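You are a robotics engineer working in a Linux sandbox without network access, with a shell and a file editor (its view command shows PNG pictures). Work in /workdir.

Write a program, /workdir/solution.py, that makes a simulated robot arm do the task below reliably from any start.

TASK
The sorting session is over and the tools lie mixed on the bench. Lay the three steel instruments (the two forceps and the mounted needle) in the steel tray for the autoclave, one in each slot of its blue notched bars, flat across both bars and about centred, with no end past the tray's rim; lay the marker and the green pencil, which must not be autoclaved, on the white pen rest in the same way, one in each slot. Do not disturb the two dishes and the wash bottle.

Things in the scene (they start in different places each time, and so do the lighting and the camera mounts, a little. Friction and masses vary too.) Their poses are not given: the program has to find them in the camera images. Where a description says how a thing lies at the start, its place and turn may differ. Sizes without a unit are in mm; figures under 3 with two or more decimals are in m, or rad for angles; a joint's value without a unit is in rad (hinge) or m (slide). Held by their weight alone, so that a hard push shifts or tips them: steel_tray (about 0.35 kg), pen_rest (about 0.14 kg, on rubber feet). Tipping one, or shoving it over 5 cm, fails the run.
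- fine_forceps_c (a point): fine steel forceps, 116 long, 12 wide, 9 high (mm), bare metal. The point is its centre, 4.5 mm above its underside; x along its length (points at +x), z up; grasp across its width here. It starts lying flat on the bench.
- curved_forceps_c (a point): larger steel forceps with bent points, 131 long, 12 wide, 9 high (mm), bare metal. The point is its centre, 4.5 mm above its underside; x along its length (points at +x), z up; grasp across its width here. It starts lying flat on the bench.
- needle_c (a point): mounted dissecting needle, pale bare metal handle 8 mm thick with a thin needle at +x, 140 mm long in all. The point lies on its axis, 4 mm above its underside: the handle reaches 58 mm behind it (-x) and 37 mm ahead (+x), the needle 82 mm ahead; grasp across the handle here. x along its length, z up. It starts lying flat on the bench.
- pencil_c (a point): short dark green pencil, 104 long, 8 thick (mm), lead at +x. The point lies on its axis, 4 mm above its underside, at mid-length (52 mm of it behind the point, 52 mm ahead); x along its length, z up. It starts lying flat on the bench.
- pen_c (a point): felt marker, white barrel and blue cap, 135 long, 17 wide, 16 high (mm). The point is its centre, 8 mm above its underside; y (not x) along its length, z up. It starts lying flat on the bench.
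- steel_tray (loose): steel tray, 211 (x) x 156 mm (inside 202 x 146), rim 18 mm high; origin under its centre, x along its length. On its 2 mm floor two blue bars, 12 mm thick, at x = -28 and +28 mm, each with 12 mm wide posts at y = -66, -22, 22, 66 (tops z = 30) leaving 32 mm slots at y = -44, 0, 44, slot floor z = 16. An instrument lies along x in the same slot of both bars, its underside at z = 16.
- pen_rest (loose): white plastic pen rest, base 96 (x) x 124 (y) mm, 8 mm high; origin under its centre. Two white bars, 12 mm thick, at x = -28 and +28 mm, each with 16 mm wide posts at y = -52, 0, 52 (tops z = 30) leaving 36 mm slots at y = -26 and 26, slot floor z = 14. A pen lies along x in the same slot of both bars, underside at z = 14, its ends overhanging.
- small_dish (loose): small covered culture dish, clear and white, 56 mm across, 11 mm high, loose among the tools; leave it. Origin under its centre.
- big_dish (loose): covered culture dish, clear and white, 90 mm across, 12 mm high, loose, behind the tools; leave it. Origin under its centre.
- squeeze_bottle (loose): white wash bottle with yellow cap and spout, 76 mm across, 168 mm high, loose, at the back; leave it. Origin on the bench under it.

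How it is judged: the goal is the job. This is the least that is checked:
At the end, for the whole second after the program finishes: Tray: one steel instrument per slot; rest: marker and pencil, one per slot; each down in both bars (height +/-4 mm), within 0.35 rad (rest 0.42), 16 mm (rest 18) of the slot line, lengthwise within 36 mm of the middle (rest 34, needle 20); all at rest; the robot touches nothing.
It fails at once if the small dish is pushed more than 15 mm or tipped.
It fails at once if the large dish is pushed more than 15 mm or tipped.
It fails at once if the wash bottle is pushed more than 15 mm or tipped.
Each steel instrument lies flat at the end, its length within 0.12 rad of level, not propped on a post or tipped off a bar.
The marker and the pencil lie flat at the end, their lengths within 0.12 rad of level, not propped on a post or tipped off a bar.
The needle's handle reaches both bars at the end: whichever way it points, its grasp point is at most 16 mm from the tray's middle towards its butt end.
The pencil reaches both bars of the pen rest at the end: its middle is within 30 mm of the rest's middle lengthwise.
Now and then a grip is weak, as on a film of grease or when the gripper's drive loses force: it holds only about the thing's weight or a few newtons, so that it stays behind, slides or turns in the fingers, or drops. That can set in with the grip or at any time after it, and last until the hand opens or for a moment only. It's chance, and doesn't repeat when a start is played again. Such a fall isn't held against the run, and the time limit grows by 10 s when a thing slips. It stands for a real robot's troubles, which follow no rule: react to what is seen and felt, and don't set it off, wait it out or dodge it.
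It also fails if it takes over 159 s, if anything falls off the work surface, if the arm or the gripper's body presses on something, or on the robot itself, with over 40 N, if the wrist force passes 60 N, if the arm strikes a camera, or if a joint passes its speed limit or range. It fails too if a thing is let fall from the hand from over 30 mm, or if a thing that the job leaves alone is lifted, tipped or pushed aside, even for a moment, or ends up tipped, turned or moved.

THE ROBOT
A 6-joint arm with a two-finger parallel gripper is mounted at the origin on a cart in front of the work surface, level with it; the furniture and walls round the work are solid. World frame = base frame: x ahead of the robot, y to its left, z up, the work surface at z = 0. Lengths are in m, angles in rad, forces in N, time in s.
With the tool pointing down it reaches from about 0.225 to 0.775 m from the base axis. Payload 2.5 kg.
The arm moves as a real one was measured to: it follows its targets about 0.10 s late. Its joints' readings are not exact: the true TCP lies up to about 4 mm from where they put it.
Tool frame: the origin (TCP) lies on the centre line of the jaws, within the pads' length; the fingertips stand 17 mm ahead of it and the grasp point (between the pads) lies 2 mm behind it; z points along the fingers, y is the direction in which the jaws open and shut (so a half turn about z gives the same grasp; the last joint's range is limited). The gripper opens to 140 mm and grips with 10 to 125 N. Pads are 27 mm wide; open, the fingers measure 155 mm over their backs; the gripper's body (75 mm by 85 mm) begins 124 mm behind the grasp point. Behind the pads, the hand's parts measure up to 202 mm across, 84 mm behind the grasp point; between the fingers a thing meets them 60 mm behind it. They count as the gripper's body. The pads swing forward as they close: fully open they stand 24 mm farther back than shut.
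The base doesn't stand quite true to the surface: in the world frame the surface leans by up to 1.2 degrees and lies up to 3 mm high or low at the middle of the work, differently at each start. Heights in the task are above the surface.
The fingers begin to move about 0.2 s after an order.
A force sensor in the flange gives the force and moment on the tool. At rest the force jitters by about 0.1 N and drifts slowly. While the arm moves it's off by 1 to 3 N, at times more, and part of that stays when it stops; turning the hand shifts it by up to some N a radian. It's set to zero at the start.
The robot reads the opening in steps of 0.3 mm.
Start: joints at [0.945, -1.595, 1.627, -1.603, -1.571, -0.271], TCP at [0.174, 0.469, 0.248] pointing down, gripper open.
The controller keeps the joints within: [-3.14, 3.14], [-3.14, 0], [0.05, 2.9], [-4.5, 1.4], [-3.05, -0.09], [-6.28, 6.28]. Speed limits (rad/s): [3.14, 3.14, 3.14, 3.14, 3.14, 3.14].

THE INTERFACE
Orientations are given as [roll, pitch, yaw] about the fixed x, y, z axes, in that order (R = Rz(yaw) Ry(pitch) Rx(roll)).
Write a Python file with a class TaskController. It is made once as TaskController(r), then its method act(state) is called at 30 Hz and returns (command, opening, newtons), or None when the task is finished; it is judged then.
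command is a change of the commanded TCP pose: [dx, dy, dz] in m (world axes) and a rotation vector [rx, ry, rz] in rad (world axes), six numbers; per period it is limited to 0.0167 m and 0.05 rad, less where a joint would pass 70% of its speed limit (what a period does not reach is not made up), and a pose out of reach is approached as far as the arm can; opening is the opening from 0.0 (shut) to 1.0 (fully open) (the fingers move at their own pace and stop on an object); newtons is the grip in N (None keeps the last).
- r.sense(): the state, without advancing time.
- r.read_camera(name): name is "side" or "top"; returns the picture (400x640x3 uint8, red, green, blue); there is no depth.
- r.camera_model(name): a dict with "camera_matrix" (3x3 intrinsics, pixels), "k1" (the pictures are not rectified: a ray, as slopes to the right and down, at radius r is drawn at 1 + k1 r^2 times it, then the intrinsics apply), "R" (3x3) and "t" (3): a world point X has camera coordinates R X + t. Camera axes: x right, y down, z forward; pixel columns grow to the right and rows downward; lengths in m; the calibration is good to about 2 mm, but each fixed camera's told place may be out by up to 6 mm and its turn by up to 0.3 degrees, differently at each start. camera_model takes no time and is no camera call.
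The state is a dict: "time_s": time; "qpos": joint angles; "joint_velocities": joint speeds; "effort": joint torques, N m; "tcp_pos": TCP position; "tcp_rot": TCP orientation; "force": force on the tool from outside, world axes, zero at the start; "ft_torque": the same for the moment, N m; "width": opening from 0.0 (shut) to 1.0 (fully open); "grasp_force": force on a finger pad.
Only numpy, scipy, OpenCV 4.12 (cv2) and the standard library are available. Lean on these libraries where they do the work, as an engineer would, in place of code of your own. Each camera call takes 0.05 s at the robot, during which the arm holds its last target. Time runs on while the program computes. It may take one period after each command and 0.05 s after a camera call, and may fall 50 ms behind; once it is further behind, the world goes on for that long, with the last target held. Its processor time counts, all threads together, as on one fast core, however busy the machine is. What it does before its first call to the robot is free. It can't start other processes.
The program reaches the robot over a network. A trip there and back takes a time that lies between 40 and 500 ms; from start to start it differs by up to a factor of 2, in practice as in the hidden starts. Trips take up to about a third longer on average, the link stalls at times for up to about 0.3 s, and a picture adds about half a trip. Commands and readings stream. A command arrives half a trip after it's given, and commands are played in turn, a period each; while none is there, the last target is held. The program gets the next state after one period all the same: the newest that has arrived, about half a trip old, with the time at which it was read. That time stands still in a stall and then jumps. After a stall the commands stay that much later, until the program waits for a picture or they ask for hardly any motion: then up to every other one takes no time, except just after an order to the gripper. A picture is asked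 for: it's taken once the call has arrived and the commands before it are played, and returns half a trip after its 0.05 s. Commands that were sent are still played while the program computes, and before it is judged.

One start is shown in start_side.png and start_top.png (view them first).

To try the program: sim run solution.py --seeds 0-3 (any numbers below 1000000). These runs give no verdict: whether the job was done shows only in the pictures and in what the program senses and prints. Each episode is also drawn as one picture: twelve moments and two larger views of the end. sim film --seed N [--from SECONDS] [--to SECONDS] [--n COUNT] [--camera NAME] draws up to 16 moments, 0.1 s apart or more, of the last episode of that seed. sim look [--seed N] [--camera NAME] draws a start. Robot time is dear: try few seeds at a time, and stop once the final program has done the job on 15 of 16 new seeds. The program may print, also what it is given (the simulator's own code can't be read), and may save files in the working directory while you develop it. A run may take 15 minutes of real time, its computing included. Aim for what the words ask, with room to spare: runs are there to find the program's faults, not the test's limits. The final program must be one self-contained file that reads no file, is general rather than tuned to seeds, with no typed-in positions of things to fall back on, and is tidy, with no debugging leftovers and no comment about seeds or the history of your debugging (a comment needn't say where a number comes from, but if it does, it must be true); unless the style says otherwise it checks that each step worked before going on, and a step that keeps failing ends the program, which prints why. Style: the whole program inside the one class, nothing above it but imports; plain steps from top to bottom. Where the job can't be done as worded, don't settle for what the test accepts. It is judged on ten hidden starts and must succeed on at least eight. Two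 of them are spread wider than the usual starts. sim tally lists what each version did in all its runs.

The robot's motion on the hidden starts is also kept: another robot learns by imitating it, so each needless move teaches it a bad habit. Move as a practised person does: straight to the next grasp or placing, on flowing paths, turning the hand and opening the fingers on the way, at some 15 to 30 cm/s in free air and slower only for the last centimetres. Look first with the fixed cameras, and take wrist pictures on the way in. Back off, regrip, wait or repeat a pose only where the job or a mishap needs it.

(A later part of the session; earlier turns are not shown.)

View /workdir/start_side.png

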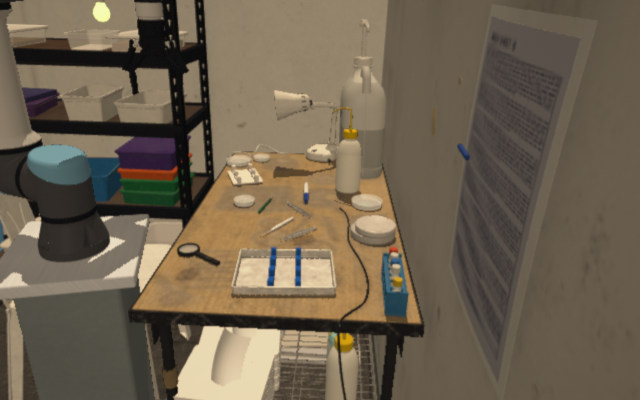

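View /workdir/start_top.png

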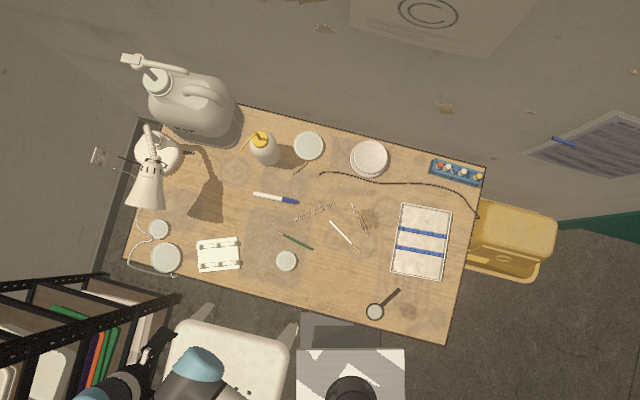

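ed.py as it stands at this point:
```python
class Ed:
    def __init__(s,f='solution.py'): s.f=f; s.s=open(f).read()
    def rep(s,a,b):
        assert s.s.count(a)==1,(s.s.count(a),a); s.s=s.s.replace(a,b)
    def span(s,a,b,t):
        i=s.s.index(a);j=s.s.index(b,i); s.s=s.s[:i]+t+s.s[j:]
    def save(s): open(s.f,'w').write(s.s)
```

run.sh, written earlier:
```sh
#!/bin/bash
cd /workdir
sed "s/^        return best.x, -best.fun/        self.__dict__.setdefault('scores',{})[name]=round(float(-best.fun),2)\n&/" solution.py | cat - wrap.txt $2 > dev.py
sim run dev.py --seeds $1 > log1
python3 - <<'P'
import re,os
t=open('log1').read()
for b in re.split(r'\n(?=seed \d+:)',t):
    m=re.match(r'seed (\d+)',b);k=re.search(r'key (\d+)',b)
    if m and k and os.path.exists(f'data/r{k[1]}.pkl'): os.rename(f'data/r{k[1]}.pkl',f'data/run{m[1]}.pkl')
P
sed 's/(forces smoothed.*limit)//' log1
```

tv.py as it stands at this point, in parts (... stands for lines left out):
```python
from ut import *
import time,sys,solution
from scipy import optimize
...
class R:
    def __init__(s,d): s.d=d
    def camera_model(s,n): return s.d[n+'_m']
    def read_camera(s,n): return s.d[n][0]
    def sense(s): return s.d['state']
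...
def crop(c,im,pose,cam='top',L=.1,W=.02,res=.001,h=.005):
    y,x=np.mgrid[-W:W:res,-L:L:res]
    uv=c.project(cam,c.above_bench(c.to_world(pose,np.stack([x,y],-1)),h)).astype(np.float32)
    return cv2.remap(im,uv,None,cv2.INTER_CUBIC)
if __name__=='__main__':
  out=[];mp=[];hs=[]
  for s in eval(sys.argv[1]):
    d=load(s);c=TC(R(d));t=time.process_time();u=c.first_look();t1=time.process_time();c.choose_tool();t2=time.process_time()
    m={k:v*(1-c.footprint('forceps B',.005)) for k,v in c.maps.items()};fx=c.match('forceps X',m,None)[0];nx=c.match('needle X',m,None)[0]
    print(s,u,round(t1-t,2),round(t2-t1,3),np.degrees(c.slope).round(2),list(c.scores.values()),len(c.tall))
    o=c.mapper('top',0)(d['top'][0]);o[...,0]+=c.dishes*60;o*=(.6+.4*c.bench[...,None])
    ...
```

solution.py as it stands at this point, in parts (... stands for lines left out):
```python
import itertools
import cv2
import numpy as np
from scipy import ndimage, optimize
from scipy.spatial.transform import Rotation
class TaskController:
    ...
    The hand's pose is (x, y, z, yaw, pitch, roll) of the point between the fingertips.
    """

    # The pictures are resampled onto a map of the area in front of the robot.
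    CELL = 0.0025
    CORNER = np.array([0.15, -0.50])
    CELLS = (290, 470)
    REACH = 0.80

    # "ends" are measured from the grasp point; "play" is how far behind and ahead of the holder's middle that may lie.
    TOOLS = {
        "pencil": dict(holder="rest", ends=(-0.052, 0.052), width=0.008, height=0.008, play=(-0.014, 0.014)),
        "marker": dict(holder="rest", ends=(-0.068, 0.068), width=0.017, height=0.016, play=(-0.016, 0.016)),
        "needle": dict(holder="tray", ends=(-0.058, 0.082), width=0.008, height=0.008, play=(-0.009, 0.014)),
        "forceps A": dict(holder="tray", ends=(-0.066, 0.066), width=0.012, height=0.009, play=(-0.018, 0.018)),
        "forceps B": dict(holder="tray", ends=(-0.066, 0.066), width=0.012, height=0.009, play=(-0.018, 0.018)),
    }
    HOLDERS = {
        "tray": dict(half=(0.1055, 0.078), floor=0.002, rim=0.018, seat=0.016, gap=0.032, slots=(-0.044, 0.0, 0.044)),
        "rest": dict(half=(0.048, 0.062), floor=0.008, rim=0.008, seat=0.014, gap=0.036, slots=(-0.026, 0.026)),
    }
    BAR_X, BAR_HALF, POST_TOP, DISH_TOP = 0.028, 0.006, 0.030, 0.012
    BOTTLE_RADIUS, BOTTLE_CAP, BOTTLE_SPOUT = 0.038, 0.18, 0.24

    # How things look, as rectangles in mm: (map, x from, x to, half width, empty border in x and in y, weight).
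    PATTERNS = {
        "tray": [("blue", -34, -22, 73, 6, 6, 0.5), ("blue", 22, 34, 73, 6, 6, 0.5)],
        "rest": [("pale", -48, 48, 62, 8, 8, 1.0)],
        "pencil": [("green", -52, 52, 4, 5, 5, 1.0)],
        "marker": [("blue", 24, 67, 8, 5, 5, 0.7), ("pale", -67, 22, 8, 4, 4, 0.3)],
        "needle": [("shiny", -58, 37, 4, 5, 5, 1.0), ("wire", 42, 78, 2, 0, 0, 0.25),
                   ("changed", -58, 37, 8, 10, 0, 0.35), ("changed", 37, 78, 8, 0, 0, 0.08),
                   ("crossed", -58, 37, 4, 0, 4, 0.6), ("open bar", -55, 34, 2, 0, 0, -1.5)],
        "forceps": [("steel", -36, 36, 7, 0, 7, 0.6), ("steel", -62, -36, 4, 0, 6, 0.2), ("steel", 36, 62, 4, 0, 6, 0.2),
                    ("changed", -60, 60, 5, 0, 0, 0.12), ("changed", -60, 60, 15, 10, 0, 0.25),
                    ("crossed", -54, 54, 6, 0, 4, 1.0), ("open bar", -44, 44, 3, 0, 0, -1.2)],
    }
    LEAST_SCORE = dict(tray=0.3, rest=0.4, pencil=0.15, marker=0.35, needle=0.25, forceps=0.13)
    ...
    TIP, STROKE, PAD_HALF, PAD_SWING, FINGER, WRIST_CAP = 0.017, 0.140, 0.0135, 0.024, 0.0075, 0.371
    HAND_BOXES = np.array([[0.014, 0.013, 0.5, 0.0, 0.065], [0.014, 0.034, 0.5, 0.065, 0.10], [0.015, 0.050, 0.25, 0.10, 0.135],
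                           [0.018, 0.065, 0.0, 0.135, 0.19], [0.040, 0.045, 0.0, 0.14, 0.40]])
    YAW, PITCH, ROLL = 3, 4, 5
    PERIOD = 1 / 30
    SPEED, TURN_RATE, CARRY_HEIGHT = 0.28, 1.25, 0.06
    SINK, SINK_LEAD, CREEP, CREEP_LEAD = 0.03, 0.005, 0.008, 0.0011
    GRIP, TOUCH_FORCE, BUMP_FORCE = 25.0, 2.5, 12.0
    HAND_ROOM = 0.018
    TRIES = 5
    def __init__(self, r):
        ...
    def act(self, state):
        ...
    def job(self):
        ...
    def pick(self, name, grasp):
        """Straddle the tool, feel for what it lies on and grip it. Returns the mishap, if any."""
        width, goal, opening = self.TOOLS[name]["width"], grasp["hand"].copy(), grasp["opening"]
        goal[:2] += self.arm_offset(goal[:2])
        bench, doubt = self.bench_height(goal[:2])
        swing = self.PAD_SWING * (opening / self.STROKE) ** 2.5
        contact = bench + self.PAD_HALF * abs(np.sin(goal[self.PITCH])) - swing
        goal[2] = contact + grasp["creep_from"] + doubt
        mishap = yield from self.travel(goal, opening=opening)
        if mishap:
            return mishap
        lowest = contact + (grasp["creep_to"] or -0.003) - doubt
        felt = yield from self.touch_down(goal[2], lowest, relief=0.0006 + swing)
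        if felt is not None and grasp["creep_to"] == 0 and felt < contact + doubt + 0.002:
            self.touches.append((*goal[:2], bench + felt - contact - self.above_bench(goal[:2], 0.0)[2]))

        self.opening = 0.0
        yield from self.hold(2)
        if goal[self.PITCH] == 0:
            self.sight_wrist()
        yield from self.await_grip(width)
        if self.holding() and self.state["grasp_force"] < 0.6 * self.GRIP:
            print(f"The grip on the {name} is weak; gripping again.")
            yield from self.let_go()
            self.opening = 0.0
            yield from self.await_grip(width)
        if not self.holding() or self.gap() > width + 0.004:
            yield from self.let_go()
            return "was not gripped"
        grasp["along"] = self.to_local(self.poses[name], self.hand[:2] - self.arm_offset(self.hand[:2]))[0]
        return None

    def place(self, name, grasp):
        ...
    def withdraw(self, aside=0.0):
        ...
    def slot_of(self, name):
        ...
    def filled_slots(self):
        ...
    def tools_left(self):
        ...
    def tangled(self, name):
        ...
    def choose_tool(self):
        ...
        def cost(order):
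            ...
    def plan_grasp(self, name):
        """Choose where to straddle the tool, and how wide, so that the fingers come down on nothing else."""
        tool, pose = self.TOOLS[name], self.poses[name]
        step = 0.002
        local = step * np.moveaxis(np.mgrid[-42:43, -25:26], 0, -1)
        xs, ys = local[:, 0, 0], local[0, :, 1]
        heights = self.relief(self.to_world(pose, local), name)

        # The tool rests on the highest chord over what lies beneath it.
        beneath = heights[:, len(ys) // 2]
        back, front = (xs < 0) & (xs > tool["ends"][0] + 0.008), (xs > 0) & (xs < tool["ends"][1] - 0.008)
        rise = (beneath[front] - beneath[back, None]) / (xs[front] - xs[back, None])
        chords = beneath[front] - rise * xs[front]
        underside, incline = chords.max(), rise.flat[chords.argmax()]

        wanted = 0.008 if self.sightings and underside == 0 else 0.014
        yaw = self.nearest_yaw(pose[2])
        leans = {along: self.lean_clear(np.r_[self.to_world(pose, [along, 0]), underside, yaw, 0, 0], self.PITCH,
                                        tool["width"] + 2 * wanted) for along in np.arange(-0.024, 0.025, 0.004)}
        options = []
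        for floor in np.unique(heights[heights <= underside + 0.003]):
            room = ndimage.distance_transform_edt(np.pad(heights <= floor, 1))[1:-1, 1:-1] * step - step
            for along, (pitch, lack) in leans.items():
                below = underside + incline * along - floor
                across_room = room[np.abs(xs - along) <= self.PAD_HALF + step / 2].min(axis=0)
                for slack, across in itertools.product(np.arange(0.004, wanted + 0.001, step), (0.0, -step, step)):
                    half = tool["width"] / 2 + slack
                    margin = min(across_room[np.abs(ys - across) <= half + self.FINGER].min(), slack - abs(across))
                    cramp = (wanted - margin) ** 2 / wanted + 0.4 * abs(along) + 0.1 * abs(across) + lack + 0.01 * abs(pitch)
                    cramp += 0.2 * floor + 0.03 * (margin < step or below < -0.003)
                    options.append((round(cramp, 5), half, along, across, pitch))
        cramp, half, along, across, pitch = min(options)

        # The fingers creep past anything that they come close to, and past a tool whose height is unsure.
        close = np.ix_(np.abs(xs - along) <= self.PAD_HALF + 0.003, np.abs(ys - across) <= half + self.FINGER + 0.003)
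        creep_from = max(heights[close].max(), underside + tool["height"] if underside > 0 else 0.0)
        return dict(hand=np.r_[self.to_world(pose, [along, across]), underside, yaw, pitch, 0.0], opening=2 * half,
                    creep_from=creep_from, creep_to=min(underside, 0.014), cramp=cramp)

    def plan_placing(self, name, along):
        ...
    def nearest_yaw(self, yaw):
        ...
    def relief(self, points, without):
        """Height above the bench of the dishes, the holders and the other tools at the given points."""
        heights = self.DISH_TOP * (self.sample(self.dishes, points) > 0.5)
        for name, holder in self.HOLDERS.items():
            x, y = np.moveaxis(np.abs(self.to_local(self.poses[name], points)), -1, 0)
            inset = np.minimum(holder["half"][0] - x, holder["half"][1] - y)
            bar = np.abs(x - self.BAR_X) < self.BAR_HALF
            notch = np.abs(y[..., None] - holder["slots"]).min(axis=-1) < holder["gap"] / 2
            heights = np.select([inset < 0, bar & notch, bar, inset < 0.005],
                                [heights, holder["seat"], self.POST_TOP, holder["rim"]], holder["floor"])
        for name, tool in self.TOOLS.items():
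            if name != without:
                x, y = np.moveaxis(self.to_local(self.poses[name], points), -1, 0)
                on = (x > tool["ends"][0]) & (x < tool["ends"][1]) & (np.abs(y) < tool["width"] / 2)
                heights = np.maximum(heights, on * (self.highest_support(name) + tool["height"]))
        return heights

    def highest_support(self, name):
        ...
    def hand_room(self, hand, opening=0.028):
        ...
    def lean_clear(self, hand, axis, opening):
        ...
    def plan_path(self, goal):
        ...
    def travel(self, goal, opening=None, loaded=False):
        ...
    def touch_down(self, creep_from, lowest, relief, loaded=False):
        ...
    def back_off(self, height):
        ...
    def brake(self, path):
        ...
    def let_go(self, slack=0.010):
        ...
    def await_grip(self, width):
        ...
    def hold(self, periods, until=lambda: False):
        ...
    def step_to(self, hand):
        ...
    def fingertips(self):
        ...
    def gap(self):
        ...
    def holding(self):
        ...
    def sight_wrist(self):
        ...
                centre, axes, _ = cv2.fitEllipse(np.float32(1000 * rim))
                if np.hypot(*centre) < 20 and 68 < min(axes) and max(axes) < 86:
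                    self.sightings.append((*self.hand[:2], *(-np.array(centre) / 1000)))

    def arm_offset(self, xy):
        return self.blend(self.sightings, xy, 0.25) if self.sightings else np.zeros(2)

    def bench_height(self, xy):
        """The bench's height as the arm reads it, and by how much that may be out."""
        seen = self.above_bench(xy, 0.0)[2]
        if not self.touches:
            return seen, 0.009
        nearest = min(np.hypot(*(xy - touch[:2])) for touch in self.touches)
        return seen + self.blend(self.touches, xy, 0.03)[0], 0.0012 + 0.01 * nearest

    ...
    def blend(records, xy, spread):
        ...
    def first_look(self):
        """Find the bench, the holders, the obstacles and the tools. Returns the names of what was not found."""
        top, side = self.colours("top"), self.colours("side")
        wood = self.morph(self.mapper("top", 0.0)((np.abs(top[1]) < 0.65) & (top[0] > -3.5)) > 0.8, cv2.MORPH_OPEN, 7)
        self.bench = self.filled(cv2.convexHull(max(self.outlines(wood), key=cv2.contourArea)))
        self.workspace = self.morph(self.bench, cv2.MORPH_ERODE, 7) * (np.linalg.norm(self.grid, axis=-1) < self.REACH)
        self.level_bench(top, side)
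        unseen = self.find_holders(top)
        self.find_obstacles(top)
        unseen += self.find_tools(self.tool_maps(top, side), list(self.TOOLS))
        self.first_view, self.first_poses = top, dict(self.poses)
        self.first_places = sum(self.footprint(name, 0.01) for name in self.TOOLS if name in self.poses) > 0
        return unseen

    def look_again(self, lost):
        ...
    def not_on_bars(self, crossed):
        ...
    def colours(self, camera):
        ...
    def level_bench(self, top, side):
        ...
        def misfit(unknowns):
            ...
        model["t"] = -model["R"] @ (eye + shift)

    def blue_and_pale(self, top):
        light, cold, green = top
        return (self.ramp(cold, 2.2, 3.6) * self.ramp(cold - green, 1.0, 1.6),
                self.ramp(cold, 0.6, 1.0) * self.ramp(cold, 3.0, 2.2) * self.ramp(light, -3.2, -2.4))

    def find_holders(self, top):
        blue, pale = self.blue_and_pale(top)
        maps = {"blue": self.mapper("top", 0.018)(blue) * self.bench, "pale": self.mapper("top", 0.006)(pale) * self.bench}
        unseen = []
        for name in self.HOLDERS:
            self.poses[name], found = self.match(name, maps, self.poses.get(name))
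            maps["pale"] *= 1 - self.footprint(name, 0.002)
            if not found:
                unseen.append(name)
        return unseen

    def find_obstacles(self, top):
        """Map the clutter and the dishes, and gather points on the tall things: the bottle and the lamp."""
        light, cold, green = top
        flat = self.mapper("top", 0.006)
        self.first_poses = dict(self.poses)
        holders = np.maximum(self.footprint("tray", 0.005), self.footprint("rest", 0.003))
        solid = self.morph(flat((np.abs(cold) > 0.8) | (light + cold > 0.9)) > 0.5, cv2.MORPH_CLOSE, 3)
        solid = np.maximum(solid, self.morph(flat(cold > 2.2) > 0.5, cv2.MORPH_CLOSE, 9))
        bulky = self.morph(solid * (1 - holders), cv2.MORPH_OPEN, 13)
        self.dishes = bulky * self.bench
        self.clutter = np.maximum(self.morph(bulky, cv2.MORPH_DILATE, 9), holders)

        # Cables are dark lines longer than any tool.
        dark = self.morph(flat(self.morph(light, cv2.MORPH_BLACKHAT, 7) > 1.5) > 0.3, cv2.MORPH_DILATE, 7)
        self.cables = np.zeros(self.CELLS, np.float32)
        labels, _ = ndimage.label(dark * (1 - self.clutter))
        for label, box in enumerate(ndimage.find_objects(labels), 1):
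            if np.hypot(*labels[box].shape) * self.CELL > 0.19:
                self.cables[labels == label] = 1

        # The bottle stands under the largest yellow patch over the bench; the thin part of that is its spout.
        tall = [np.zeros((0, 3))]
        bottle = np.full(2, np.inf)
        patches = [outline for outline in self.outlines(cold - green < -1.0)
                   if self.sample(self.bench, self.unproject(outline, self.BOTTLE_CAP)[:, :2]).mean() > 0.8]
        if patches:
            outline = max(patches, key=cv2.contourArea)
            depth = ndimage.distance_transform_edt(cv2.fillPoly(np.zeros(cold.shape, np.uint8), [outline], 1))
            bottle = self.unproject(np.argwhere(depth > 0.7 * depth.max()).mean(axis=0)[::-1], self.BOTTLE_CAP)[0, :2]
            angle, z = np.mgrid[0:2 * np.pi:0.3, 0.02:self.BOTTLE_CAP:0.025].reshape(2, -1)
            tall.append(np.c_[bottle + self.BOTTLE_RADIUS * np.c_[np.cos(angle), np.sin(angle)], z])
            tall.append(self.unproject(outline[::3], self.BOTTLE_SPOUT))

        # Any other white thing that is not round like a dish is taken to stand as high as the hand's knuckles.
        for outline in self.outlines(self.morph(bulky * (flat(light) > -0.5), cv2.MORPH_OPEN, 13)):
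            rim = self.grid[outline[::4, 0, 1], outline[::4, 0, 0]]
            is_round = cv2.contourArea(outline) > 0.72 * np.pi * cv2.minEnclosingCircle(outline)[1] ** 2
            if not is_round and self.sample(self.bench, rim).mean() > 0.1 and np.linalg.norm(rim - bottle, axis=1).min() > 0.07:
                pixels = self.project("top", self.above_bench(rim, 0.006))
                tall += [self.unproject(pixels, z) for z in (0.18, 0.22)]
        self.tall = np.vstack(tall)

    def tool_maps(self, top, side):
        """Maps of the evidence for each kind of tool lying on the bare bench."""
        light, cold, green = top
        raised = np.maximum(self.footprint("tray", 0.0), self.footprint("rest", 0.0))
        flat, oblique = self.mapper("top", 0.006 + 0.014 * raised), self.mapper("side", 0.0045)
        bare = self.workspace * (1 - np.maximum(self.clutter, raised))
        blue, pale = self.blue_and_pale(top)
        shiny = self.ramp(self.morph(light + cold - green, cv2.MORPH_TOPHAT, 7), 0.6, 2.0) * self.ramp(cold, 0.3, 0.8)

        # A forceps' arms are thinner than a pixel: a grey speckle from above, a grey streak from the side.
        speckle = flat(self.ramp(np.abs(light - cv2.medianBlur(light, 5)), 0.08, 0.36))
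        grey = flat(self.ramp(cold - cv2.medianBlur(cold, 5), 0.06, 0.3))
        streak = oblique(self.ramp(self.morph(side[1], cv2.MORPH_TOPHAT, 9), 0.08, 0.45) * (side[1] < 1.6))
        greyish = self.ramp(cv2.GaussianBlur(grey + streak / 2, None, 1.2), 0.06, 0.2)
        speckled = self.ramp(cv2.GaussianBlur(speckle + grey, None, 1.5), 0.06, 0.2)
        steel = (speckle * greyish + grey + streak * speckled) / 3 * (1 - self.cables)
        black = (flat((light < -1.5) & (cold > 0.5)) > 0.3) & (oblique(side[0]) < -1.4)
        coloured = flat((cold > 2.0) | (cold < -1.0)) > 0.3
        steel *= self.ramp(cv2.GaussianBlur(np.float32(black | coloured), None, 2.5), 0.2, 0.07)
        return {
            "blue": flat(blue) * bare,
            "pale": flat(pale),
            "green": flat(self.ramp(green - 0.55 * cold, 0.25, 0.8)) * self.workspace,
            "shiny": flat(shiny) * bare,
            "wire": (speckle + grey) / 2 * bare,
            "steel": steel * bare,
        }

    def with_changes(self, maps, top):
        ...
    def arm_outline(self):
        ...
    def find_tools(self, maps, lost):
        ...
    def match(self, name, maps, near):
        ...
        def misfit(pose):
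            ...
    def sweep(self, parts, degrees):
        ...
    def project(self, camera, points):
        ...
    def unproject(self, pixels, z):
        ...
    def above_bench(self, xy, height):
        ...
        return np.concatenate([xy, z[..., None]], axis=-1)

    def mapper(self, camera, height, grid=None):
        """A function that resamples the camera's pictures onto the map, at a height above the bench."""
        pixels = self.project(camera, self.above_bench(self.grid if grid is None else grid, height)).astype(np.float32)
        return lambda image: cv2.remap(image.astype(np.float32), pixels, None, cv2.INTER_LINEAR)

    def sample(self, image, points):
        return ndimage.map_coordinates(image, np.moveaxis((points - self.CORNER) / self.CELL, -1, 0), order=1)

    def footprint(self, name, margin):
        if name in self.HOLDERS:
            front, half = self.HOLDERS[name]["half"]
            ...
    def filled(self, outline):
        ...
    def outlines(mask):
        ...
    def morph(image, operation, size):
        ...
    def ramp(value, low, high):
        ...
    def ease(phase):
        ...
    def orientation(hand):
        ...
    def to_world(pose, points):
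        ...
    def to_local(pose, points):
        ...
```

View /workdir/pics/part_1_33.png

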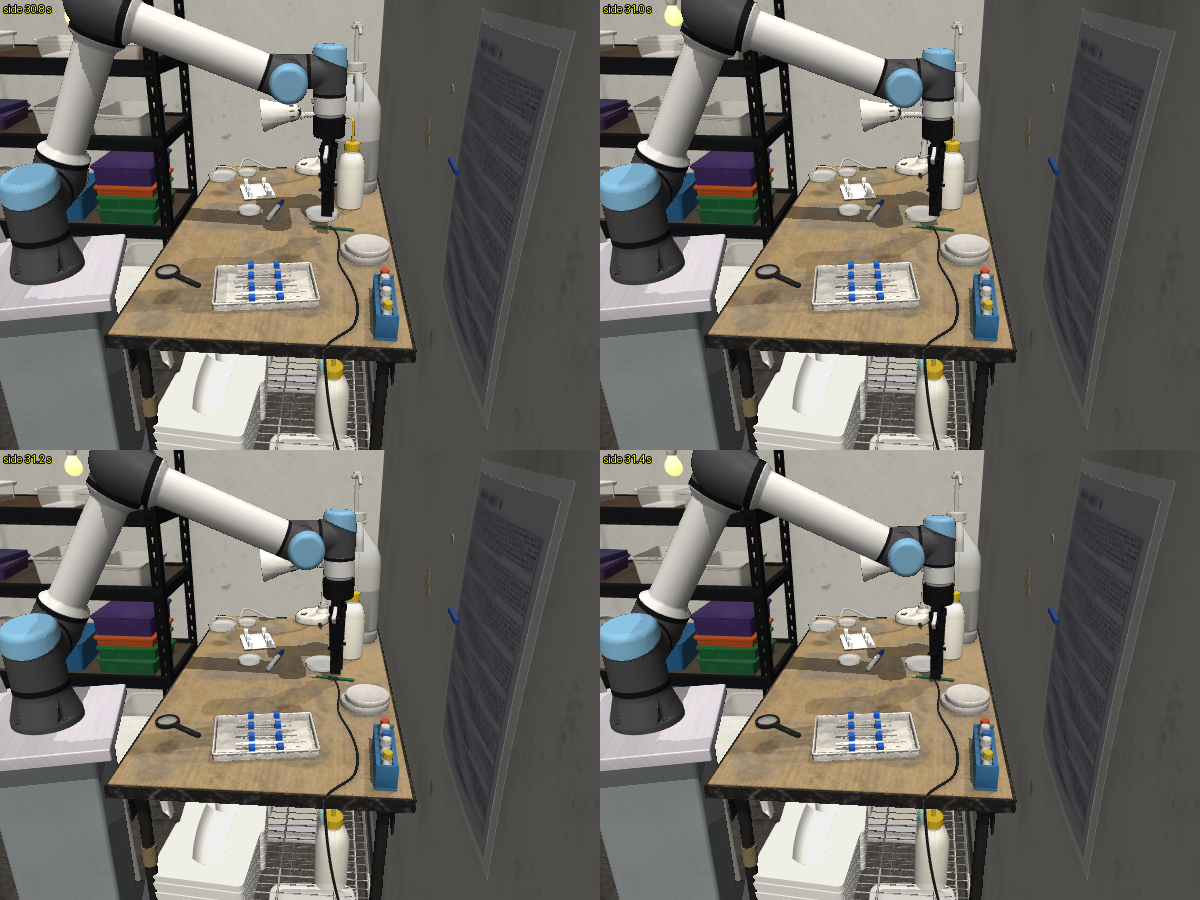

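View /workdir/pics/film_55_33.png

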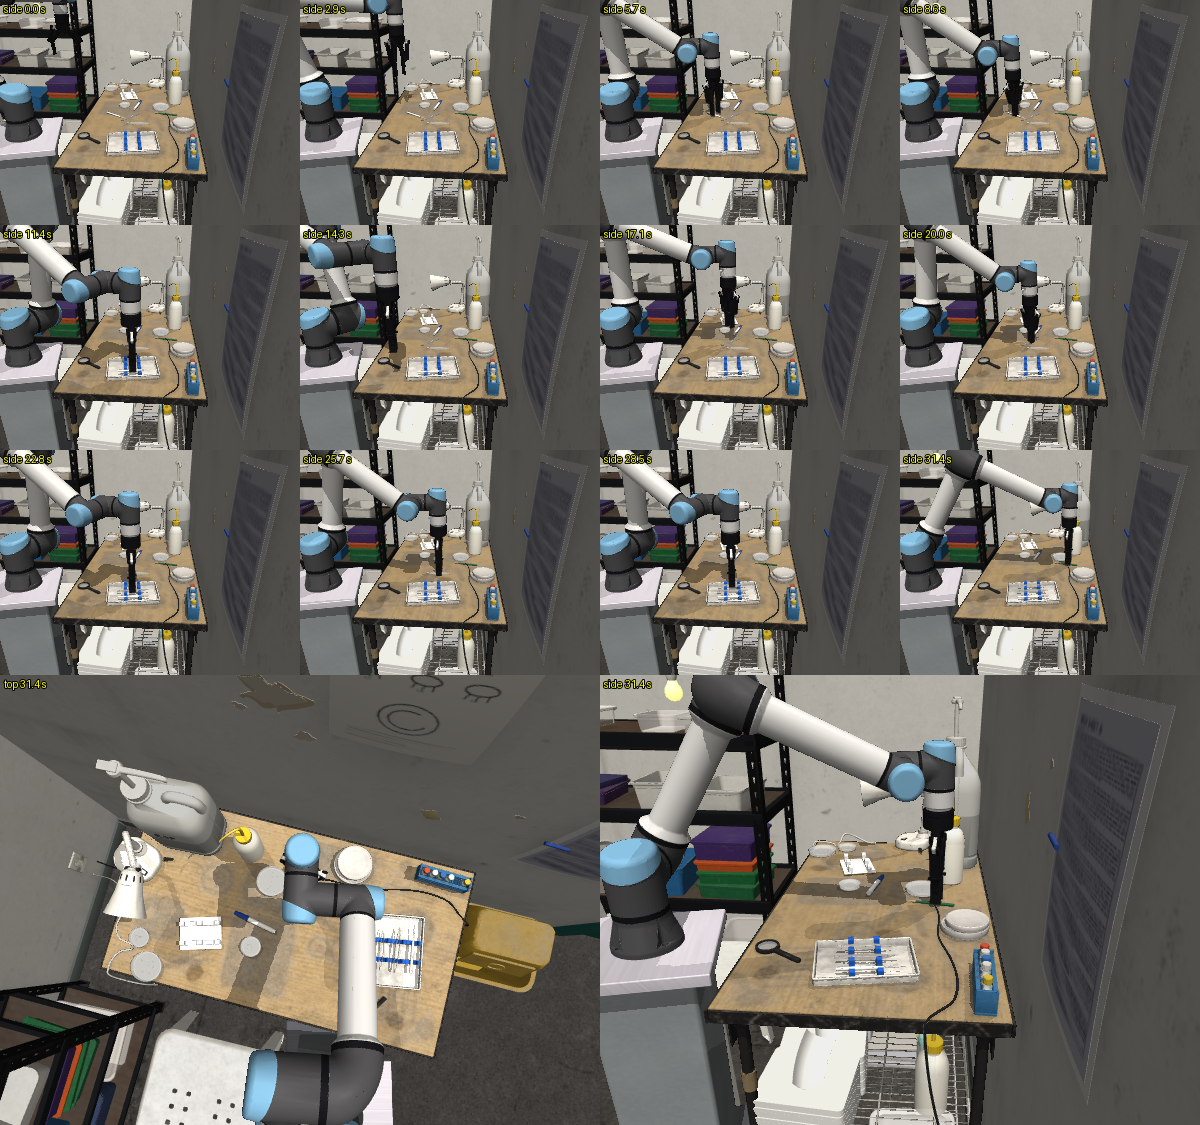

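```bash
cd /workdir; export OMP_NUM_THREADS=1; python3 - <<'E'
from ed import *
e=Ed()
e.rep('self.find_obstacles(top)\n','self.find_clutter(top, side)\n        self.find_tall_things(top)\n')
e.span('    def find_obstacles','        # The bottle stands','''    def find_clutter(self, top, side):
        """Map the dishes, the cable and whatever else the fingers must not come down on."""
        light, cold, _ = top
        flat = self.mapper("top", 0.006)
        holders = np.maximum(self.footprint("tray", 0.005), self.footprint("rest", 0.003))
        solid = self.morph(flat((np.abs(cold) > 0.8) | (light + cold > 0.9)) > 0.5, cv2.MORPH_CLOSE, 3)
        solid = np.maximum(solid, self.morph(flat(cold > 2.2) > 0.5, cv2.MORPH_CLOSE, 9))
        self.bulky = self.morph(solid * (1 - holders), cv2.MORPH_OPEN, 13)
        self.clutter = np.maximum(self.morph(self.bulky, cv2.MORPH_DILATE, 9), holders)

        # A cable is a line that is black in both views and longer than any tool.
        plain = self.morph((cold > 2.2) | (self.greenness(top) > 0.5), cv2.MORPH_DILATE, 3) == 0
        line = plain & (self.morph(light, cv2.MORPH_BLACKHAT, 7) > 0.7) & (self.morph(cold, cv2.MORPH_TOPHAT, 7) > 0.15)
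        dark_from_side = self.mapper("side", 0.003)(self.morph(side[0], cv2.MORPH_ERODE, 3)) < -1.3
        line = (flat(line) > 0.4) * dark_from_side * self.workspace * (1 - holders)
        labels, _ = ndimage.label(self.morph(line, cv2.MORPH_DILATE, 5))
        self.cables = np.zeros(self.CELLS, np.float32)
        for label, box in enumerate(ndimage.find_objects(labels), 1):
            if np.hypot(*labels[box].shape) * self.CELL > 0.19:
                self.cables += line * (labels == label)
        black = self.morph(flat(plain & (light < -2.2) & (cold > 0.7)) > 0.5, cv2.MORPH_OPEN, 3)
        self.heights = self.bench * np.maximum(self.CABLE_TOP * self.cables, self.DISH_TOP * np.maximum(self.bulky, black))

    def find_tall_things(self, top):
        """Gather points on what the hand's body must keep clear of: the bottle and the lamp."""
        light, cold, green = top

''')
e.rep('''self.outlines(self.morph(bulky * (flat(light) > -0.5), cv2.MORPH_OPEN, 13)):''','''self.outlines(self.morph(self.bulky * (self.mapper("top", 0.006)(light) > -0.5), cv2.MORPH_OPEN, 13)):''')
e.rep('''    def find_holders''','''    def greenness(self, top):
        _, cold, green = top
        return self.ramp(green - 0.55 * cold, 0.25, 0.8)

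    def find_holders''')
e.rep('flat(self.ramp(green - 0.55 * cold, 0.25, 0.8))','flat(self.greenness(top))')
e.rep('(1 - self.cables)','(1 - self.morph(self.cables, cv2.MORPH_DILATE, 5))')
e.rep('DISH_TOP = 0.028, 0.006, 0.030, 0.012','DISH_TOP, CABLE_TOP = 0.028, 0.006, 0.030, 0.012, 0.006')
e.rep('self.DISH_TOP * (self.sample(self.dishes, points) > 0.5)','np.round(self.sample(self.heights, points, order=0).astype(float), 4)')
e.rep('of the dishes, the holders','of the clutter, the holders')
e.rep('def sample(self, image, points):','def sample(self, image, points, order=1):');e.rep('-1, 0), order=1)','-1, 0), order=order)')
e.rep('''        wanted = 0.008 if self.sightings and underside == 0 else''','''        propped = underside > self.CABLE_TOP + 0.001

        wanted = 0.008 if self.sightings and not propped else''')
e.rep('chords.argmax()]\n\n','chords.argmax()]\n')
e.rep('if underside > 0 else 0.0)','if propped else 0.0)');e.rep('creep_to=min(underside, 0.014),','creep_to=min(underside, 0.014) if propped else 0.0,')
e.rep('cramp += 0.2 * floor + 0.03 * (margin < step or below < -0.003)','cramp += 0.2 * floor + 0.03 * (margin < step or below < -0.003) + 0.02 * (floor > 0 and not propped)')
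e.rep('self.above_bench(goal[:2], 0.0)[2]))','self.seen_height(goal[:2])))')
e.rep('seen = self.above_bench(xy, 0.0)[2]','seen = self.seen_height(xy)')
e.rep('''    def bench_height''','''    def seen_height(self, xy):
        return (xy - self.middle) @ (self.slope + self.SLOPE_TRIM)

    def bench_height''')
e.rep('0.0012 + 0.01 * nearest','0.0012 + 0.008 * nearest')
e.rep('    REACH = 0.80\n',"    REACH = 0.80\n    SLOPE_TRIM = 0.003  # the bench's slope as felt less its slope as seen, on average\n")
e.rep('''if felt is not None and grasp["creep_to"] == 0 and felt < contact + doubt + 0.002:''','''if felt is not None and grasp["creep_from"] == 0 and felt < contact + doubt + 0.002:''')
e.save()
e=Ed('tv.py');e.rep('o[...,0]+=c.dishes*60','o[...,0]+=c.heights*5000+c.cables*250');e.save()
E
python3 tv.py 'range(40)' >log2;  grep -v '^ ' log2| awk '{print $1,$2,$(NF-4),$(NF-3),$(NF-2)}' | paste - - - -; grep -B1 '|' log2 | cut -c1-150 | grep -v '^--' | sed 's/ \[\] .*//' | paste - -; cp pics/b.png pics/c.png;  ./run.sh 33-33
```

View /workdir/pics/c.png

```text
0 [] 0.36, 0.28, 0.08,	1 [] 0.39, 0.36, 0.12,	2 [] 0.43, 0.27, 0.14,	3 [] 0.36, 0.34, 0.16,
4 [] 0.33, 0.26, 0.24,	5 [] 0.38, 0.2, 0.16,	6 [] 0.37, 0.33, 0.14,	7 [] 0.39, 0.36, 0.16,
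8 [] 0.37, 0.33, 0.17,	9 [] 0.33, 0.31, 0.09,	10 [] 0.36, 0.32, 0.06,	11 [] 0.38, 0.36, 0.08,
12 [] 0.36, 0.33, 0.24,	13 [] 0.35, 0.35, 0.06,	14 [] 0.4, 0.35, 0.21,	15 [] 0.38, 0.36, 0.05,
16 [] 0.38, 0.34, 0.25,	17 [] 0.35, 0.31, 0.07,	18 [] 0.42, 0.35, 0.06,	19 [] 0.32, 0.32, 0.06,
20 [] 0.39, 0.37, 0.16,	21 [] 0.35, 0.35, 0.07,	22 [] 0.34, 0.26, 0.22,	23 [] 0.41, 0.39, 0.09,
24 [] 0.4, 0.39, 0.17,	25 [] 0.36, 0.36, 0.09,	26 [] 0.39, 0.31, 0.1,	27 [] 0.36, 0.33, 0.3,
28 [] 0.38, 0.36, 0.06,	29 [] 0.36, 0.35, 0.19,	30 [] 0.39, 0.35, 0.18,	31 [] 0.38, 0.36, 0.18,
32 [] 0.36, 0.33, 0.23,	33 [] 0.38, 0.34, 0.18,	34 [] 0.36, 0.31, 0.06,	35 [] 0.35, 0.31, 0.09,
36 [] 0.33, 0.31, 0.04,	37 [] 0.37, 0.34, 0.28,	38 [] 0.37, 0.35, 0.07,	39 [] 0.36, 0.29, 0.13,
1	     | needle op24 fl0 cr1 [0. 0.] p6 r28
3	     | pencil op24 fl0 cr3 [0. 0.] p18 r27 [rest-0.026 roll-6 lack0]
4	     | forceps B op28 fl0 cr5 [0. 0.] p30 r19 [rest0.026 roll6 lack0]
6	     | pencil op16 fl0 cr2 [0. 0.] p0 r58 [tray-0.044 roll-18 lack0]
15	     | pencil op24 fl0 cr13 [16. -0.] p-30 r15 | needle op24 fl0 cr0 [0. 0.] p0 r165
18	     | pencil op16 fl8 cr5 [-0.  2.] p0 r334
19	     | pencil op20 fl0 cr0 [0. 0.] p0 r48
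20	     | marker op33 fl0 cr3 [0. 0.] p18 r29 [rest0.026 roll6 lack0]
25	     | needle op24 fl0 cr0 [0. 0.] p0 r274
28	     | forceps A op28 fl0 cr3 [0. 0.] p-18 r25
seed 33: stopped at 26.57 s: the force at the wrist passed 60 N (26.57 s, 1.26 s of it while the program computed)
  peaks : {'wrist_N': 64.47, 'joint_speed': 0.45}
  printed:
    key 985440
    6.1 pick needle [413.  124.3] p0 op36 fl0 creep 7.3/21.0 1.7s gap 5.7 F27 al-0 sight [array([ 0.1, -0.1])]
    9.8   place creep 2.9/9.0 1.2s roll0 err [0. 0. 0.]
         needle 0.57 at [ 0.5 47. ] meant [ 0.2 44.1] -0.4 0.044
         forceps A 0.38 at [ -39.2 -192.9] meant [ -36.6 -193.2] -8.4 None
         forceps B 0.4 at [  -4.4 -272.3] meant [ -11.  -277.6] 40.0 None
         set() holders moved [array([0.1, 0.1, 0.1]), array([-0., -0., -0.])]
    15.4 pick forceps B [490.5  92.5] p0 op28 fl0 creep 1.9/6.7 0.9s gap 10.1 F27 al-0 sight [array([ 0.7, -0.1])]
    18.9   place creep 2.8/7.8 1.2s roll0 err [0. 0. 0.]
    21.6 pick forceps A [517.5  10.1] p0 op28 fl0 creep 1.7/6.8 0.6s gap 10.1 F27 al0 sight [array([0.8, 0.1])]
    24.4   place creep 2.1/5.9 1.0s roll0 err [-0. -0.  0.]
seed 33 drawn, picture: /workdir/pics/film_59_33.png
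1 run
```

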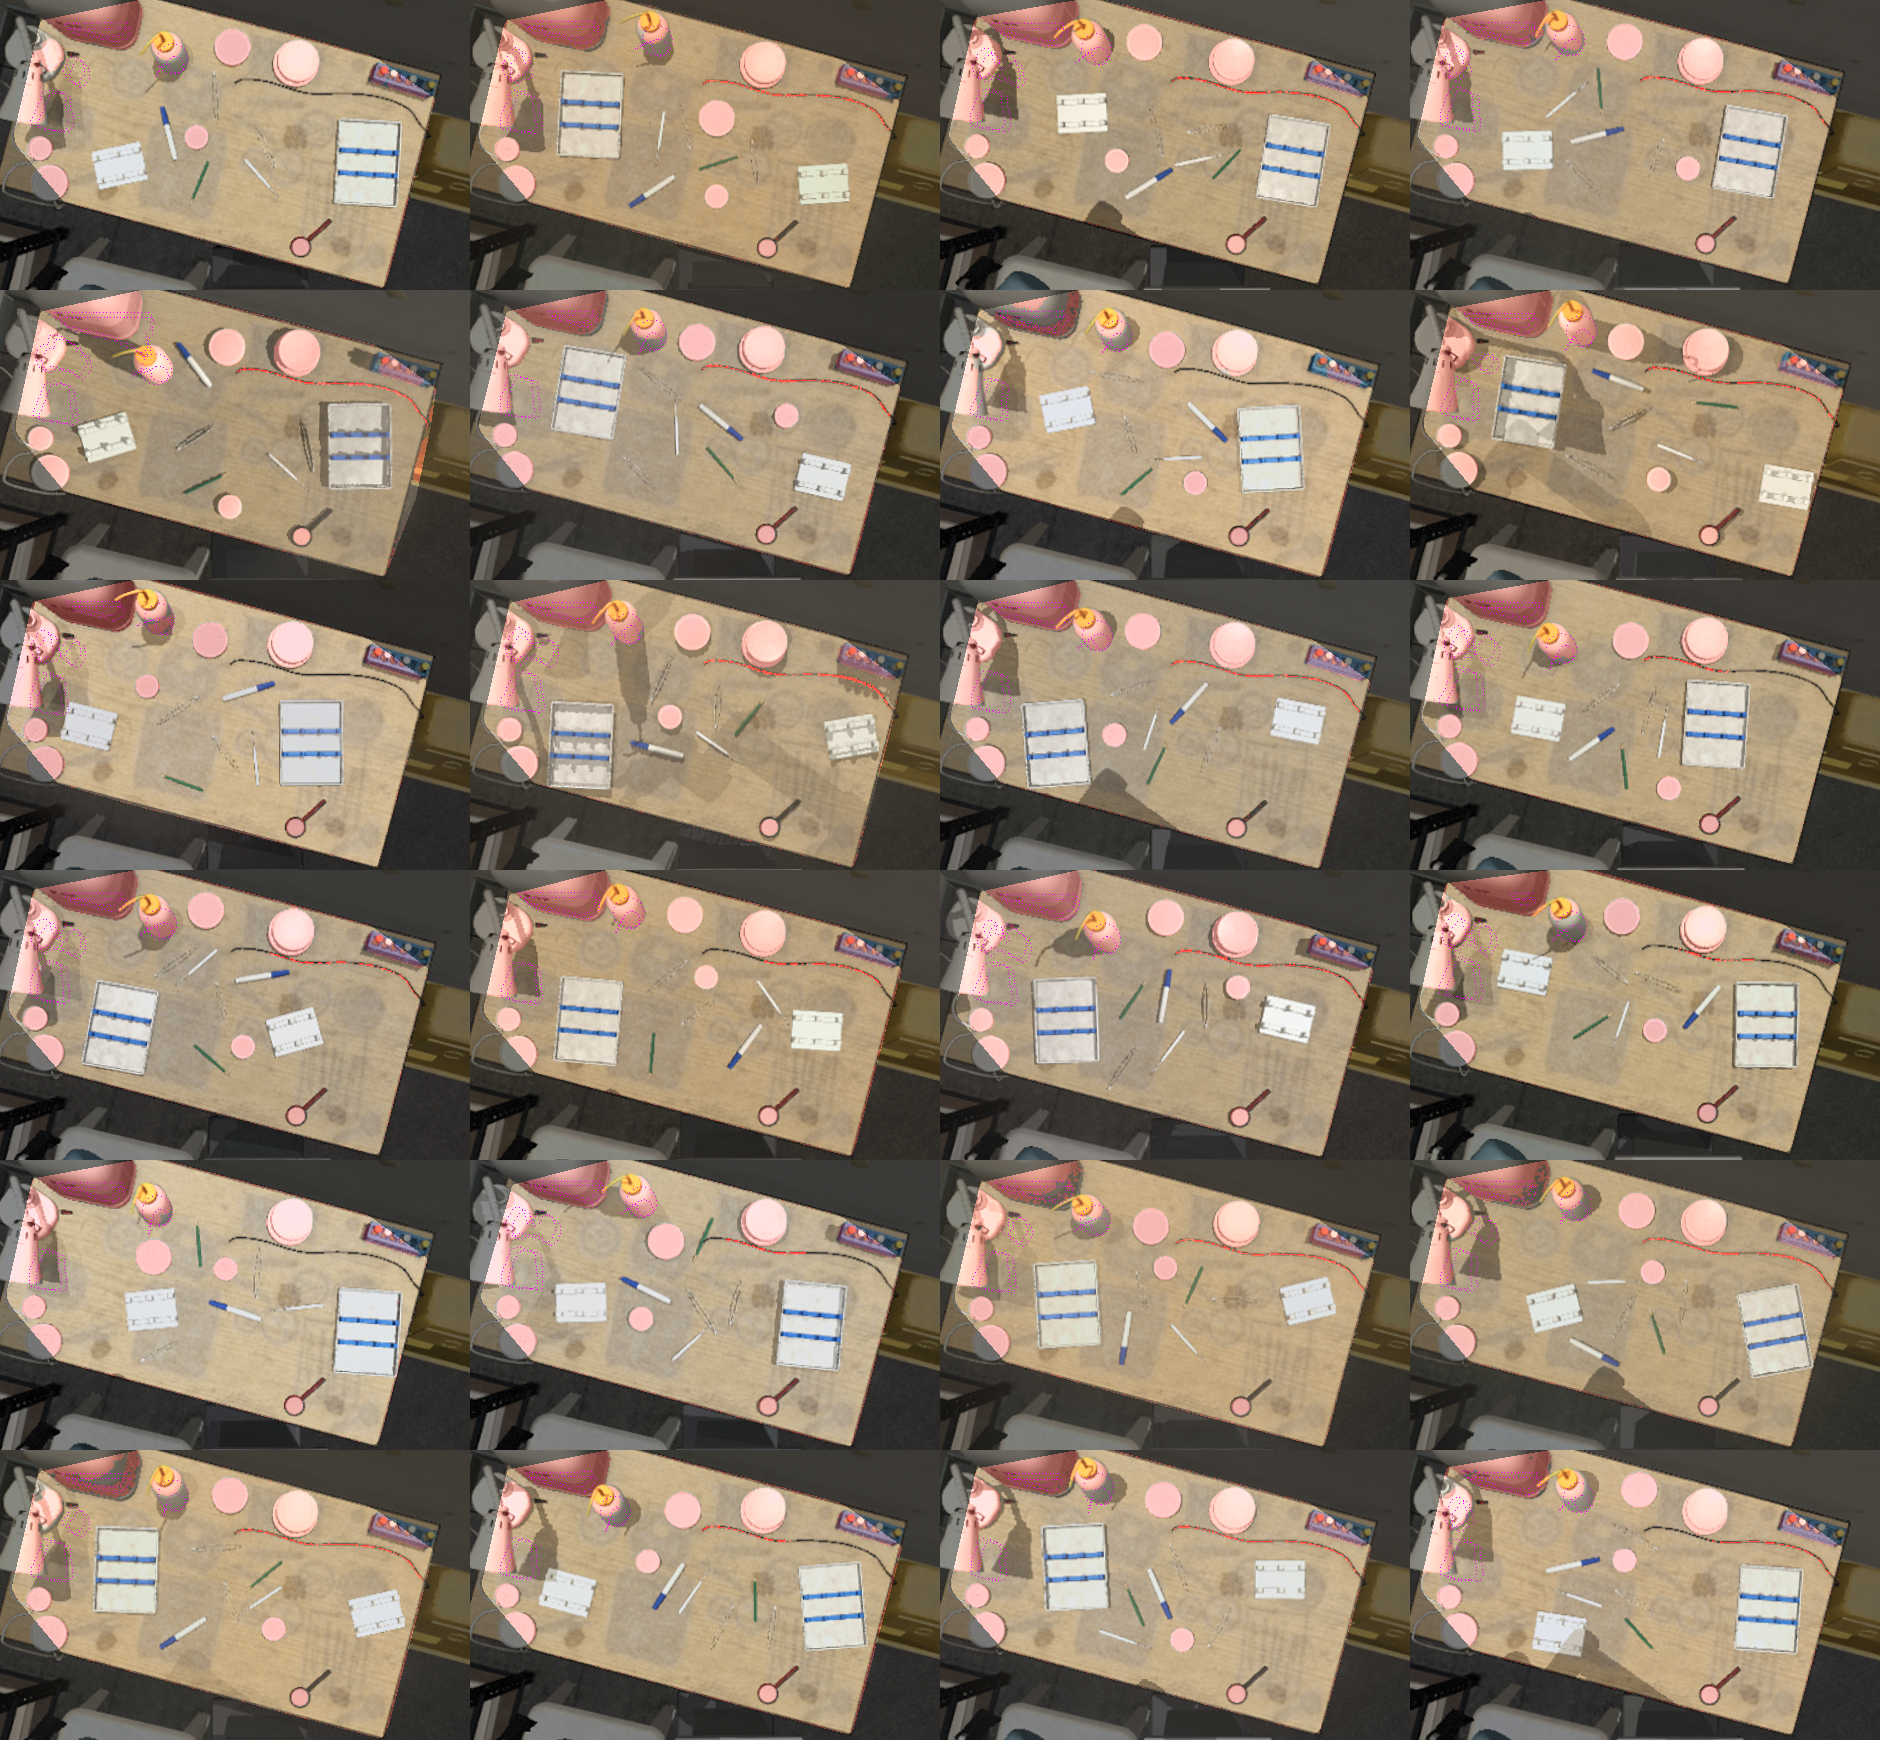

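```bash
cd /workdir; export OMP_NUM_THREADS=1; python3 - <<'E'
from ed import *
e=Ed()
e.rep('''        plain = self.morph((cold > 2.2) | (self.greenness(top) > 0.5), cv2.MORPH_DILATE, 3) == 0
''','''        coloured = (light + cold > 1.2) & (cold > 2.2) | (cv2.blur(self.greenness(top) * (light > -2.5), (3, 3)) > 0.4)
        plain = self.morph(coloured, cv2.MORPH_DILATE, 3) == 0
''')
e.rep('(flat(line) > 0.4)','(flat(line) > 0.3)')
e.rep('self.morph(line, cv2.MORPH_DILATE, 5)','self.morph(line, cv2.MORPH_DILATE, 7)')
e.save()
E
python3 tv.py 'range(40)' >log2;  grep -v '^ ' log2| awk '{print $1,$2,$(NF-4),$(NF-3),$(NF-2)}' | paste - - - -; grep -B1 '|' log2 | cut -c1-150 | grep -v '^--' | sed 's/ \[\] .*//' | paste - -
python3 -c "
from tv import *
out=[]
for s in range(40):
  d=load(s);c=TC(R(d));c.first_look();o=c.mapper('top',.006)(d['top'][0]);o[c.cables>0]=[255,0,0]
  out.append(cv2.resize(o[175:235,90:270][::-1,::-1],None,fx=2,fy=2))
save('b.png',tile(out,5))"
```

View /workdir/pics/b.png

```text
0 [] 0.36, 0.28, 0.08,	1 [] 0.39, 0.36, 0.12,	2 [] 0.43, 0.27, 0.14,	3 [] 0.36, 0.34, 0.16,
4 [] 0.33, 0.26, 0.11,	5 [] 0.38, 0.2, 0.04,	6 [] 0.37, 0.33, 0.06,	7 [] 0.39, 0.36, 0.16,
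8 [] 0.37, 0.33, 0.05,	9 [] 0.33, 0.31, 0.09,	10 [] 0.36, 0.32, 0.06,	11 [] 0.38, 0.36, 0.07,
12 [] 0.36, 0.33, 0.07,	13 [] 0.35, 0.35, 0.06,	14 [] 0.4, 0.35, 0.09,	15 [] 0.38, 0.36, 0.05,
16 [] 0.38, 0.34, 0.09,	17 [] 0.35, 0.31, 0.07,	18 [] 0.42, 0.35, 0.06,	19 [] 0.32, 0.32, 0.06,
20 [] 0.39, 0.37, 0.16,	21 [] 0.35, 0.35, 0.07,	22 [] 0.34, 0.22, 0.07,	23 [] 0.41, 0.39, 0.09,
24 [] 0.4, 0.39, 0.11,	25 [] 0.36, 0.36, 0.09,	26 [] 0.39, 0.31, 0.1,	27 [] 0.36, 0.33, 0.07,
28 [] 0.38, 0.36, 0.05,	29 [] 0.36, 0.35, 0.12,	30 [] 0.39, 0.35, 0.18,	31 [] 0.38, 0.36, 0.11,
32 [] 0.36, 0.33, 0.07,	33 [] 0.38, 0.34, 0.09,	34 [] 0.36, 0.31, 0.06,	35 [] 0.35, 0.31, 0.09,
36 [] 0.33, 0.31, 0.04,	37 [] 0.37, 0.34, 0.11,	38 [] 0.37, 0.35, 0.07,	39 [] 0.36, 0.29, 0.05,
1	     | needle op24 fl0 cr1 [0. 0.] p6 r28
3	     | pencil op24 fl0 cr3 [0. 0.] p18 r27 [rest-0.026 roll-6 lack0]
4	     | forceps B op28 fl0 cr5 [0. 0.] p30 r19 [rest0.026 roll6 lack0]
6	     | pencil op16 fl0 cr2 [0. 0.] p0 r58 [tray-0.044 roll-18 lack0]
15	     | pencil op24 fl0 cr13 [16. -0.] p-30 r15 | needle op24 fl0 cr0 [0. 0.] p0 r165
18	     | pencil op16 fl8 cr5 [-0.  2.] p0 r334
19	     | pencil op20 fl0 cr0 [0. 0.] p0 r48
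20	     | marker op33 fl0 cr3 [0. 0.] p18 r29 [rest0.026 roll6 lack0]
22	     | forceps B op28 fl0 cr4 [0. 0.] p24 r20
25	     | needle op24 fl0 cr0 [0. 0.] p0 r274
28	     | forceps A op28 fl0 cr3 [0. 0.] p-18 r25
33	     | pencil op16 fl0 cr14 [24.  0.] p0 r78
39	     | forceps B op20 fl0 cr2 [0. 0.] p0 r98
```

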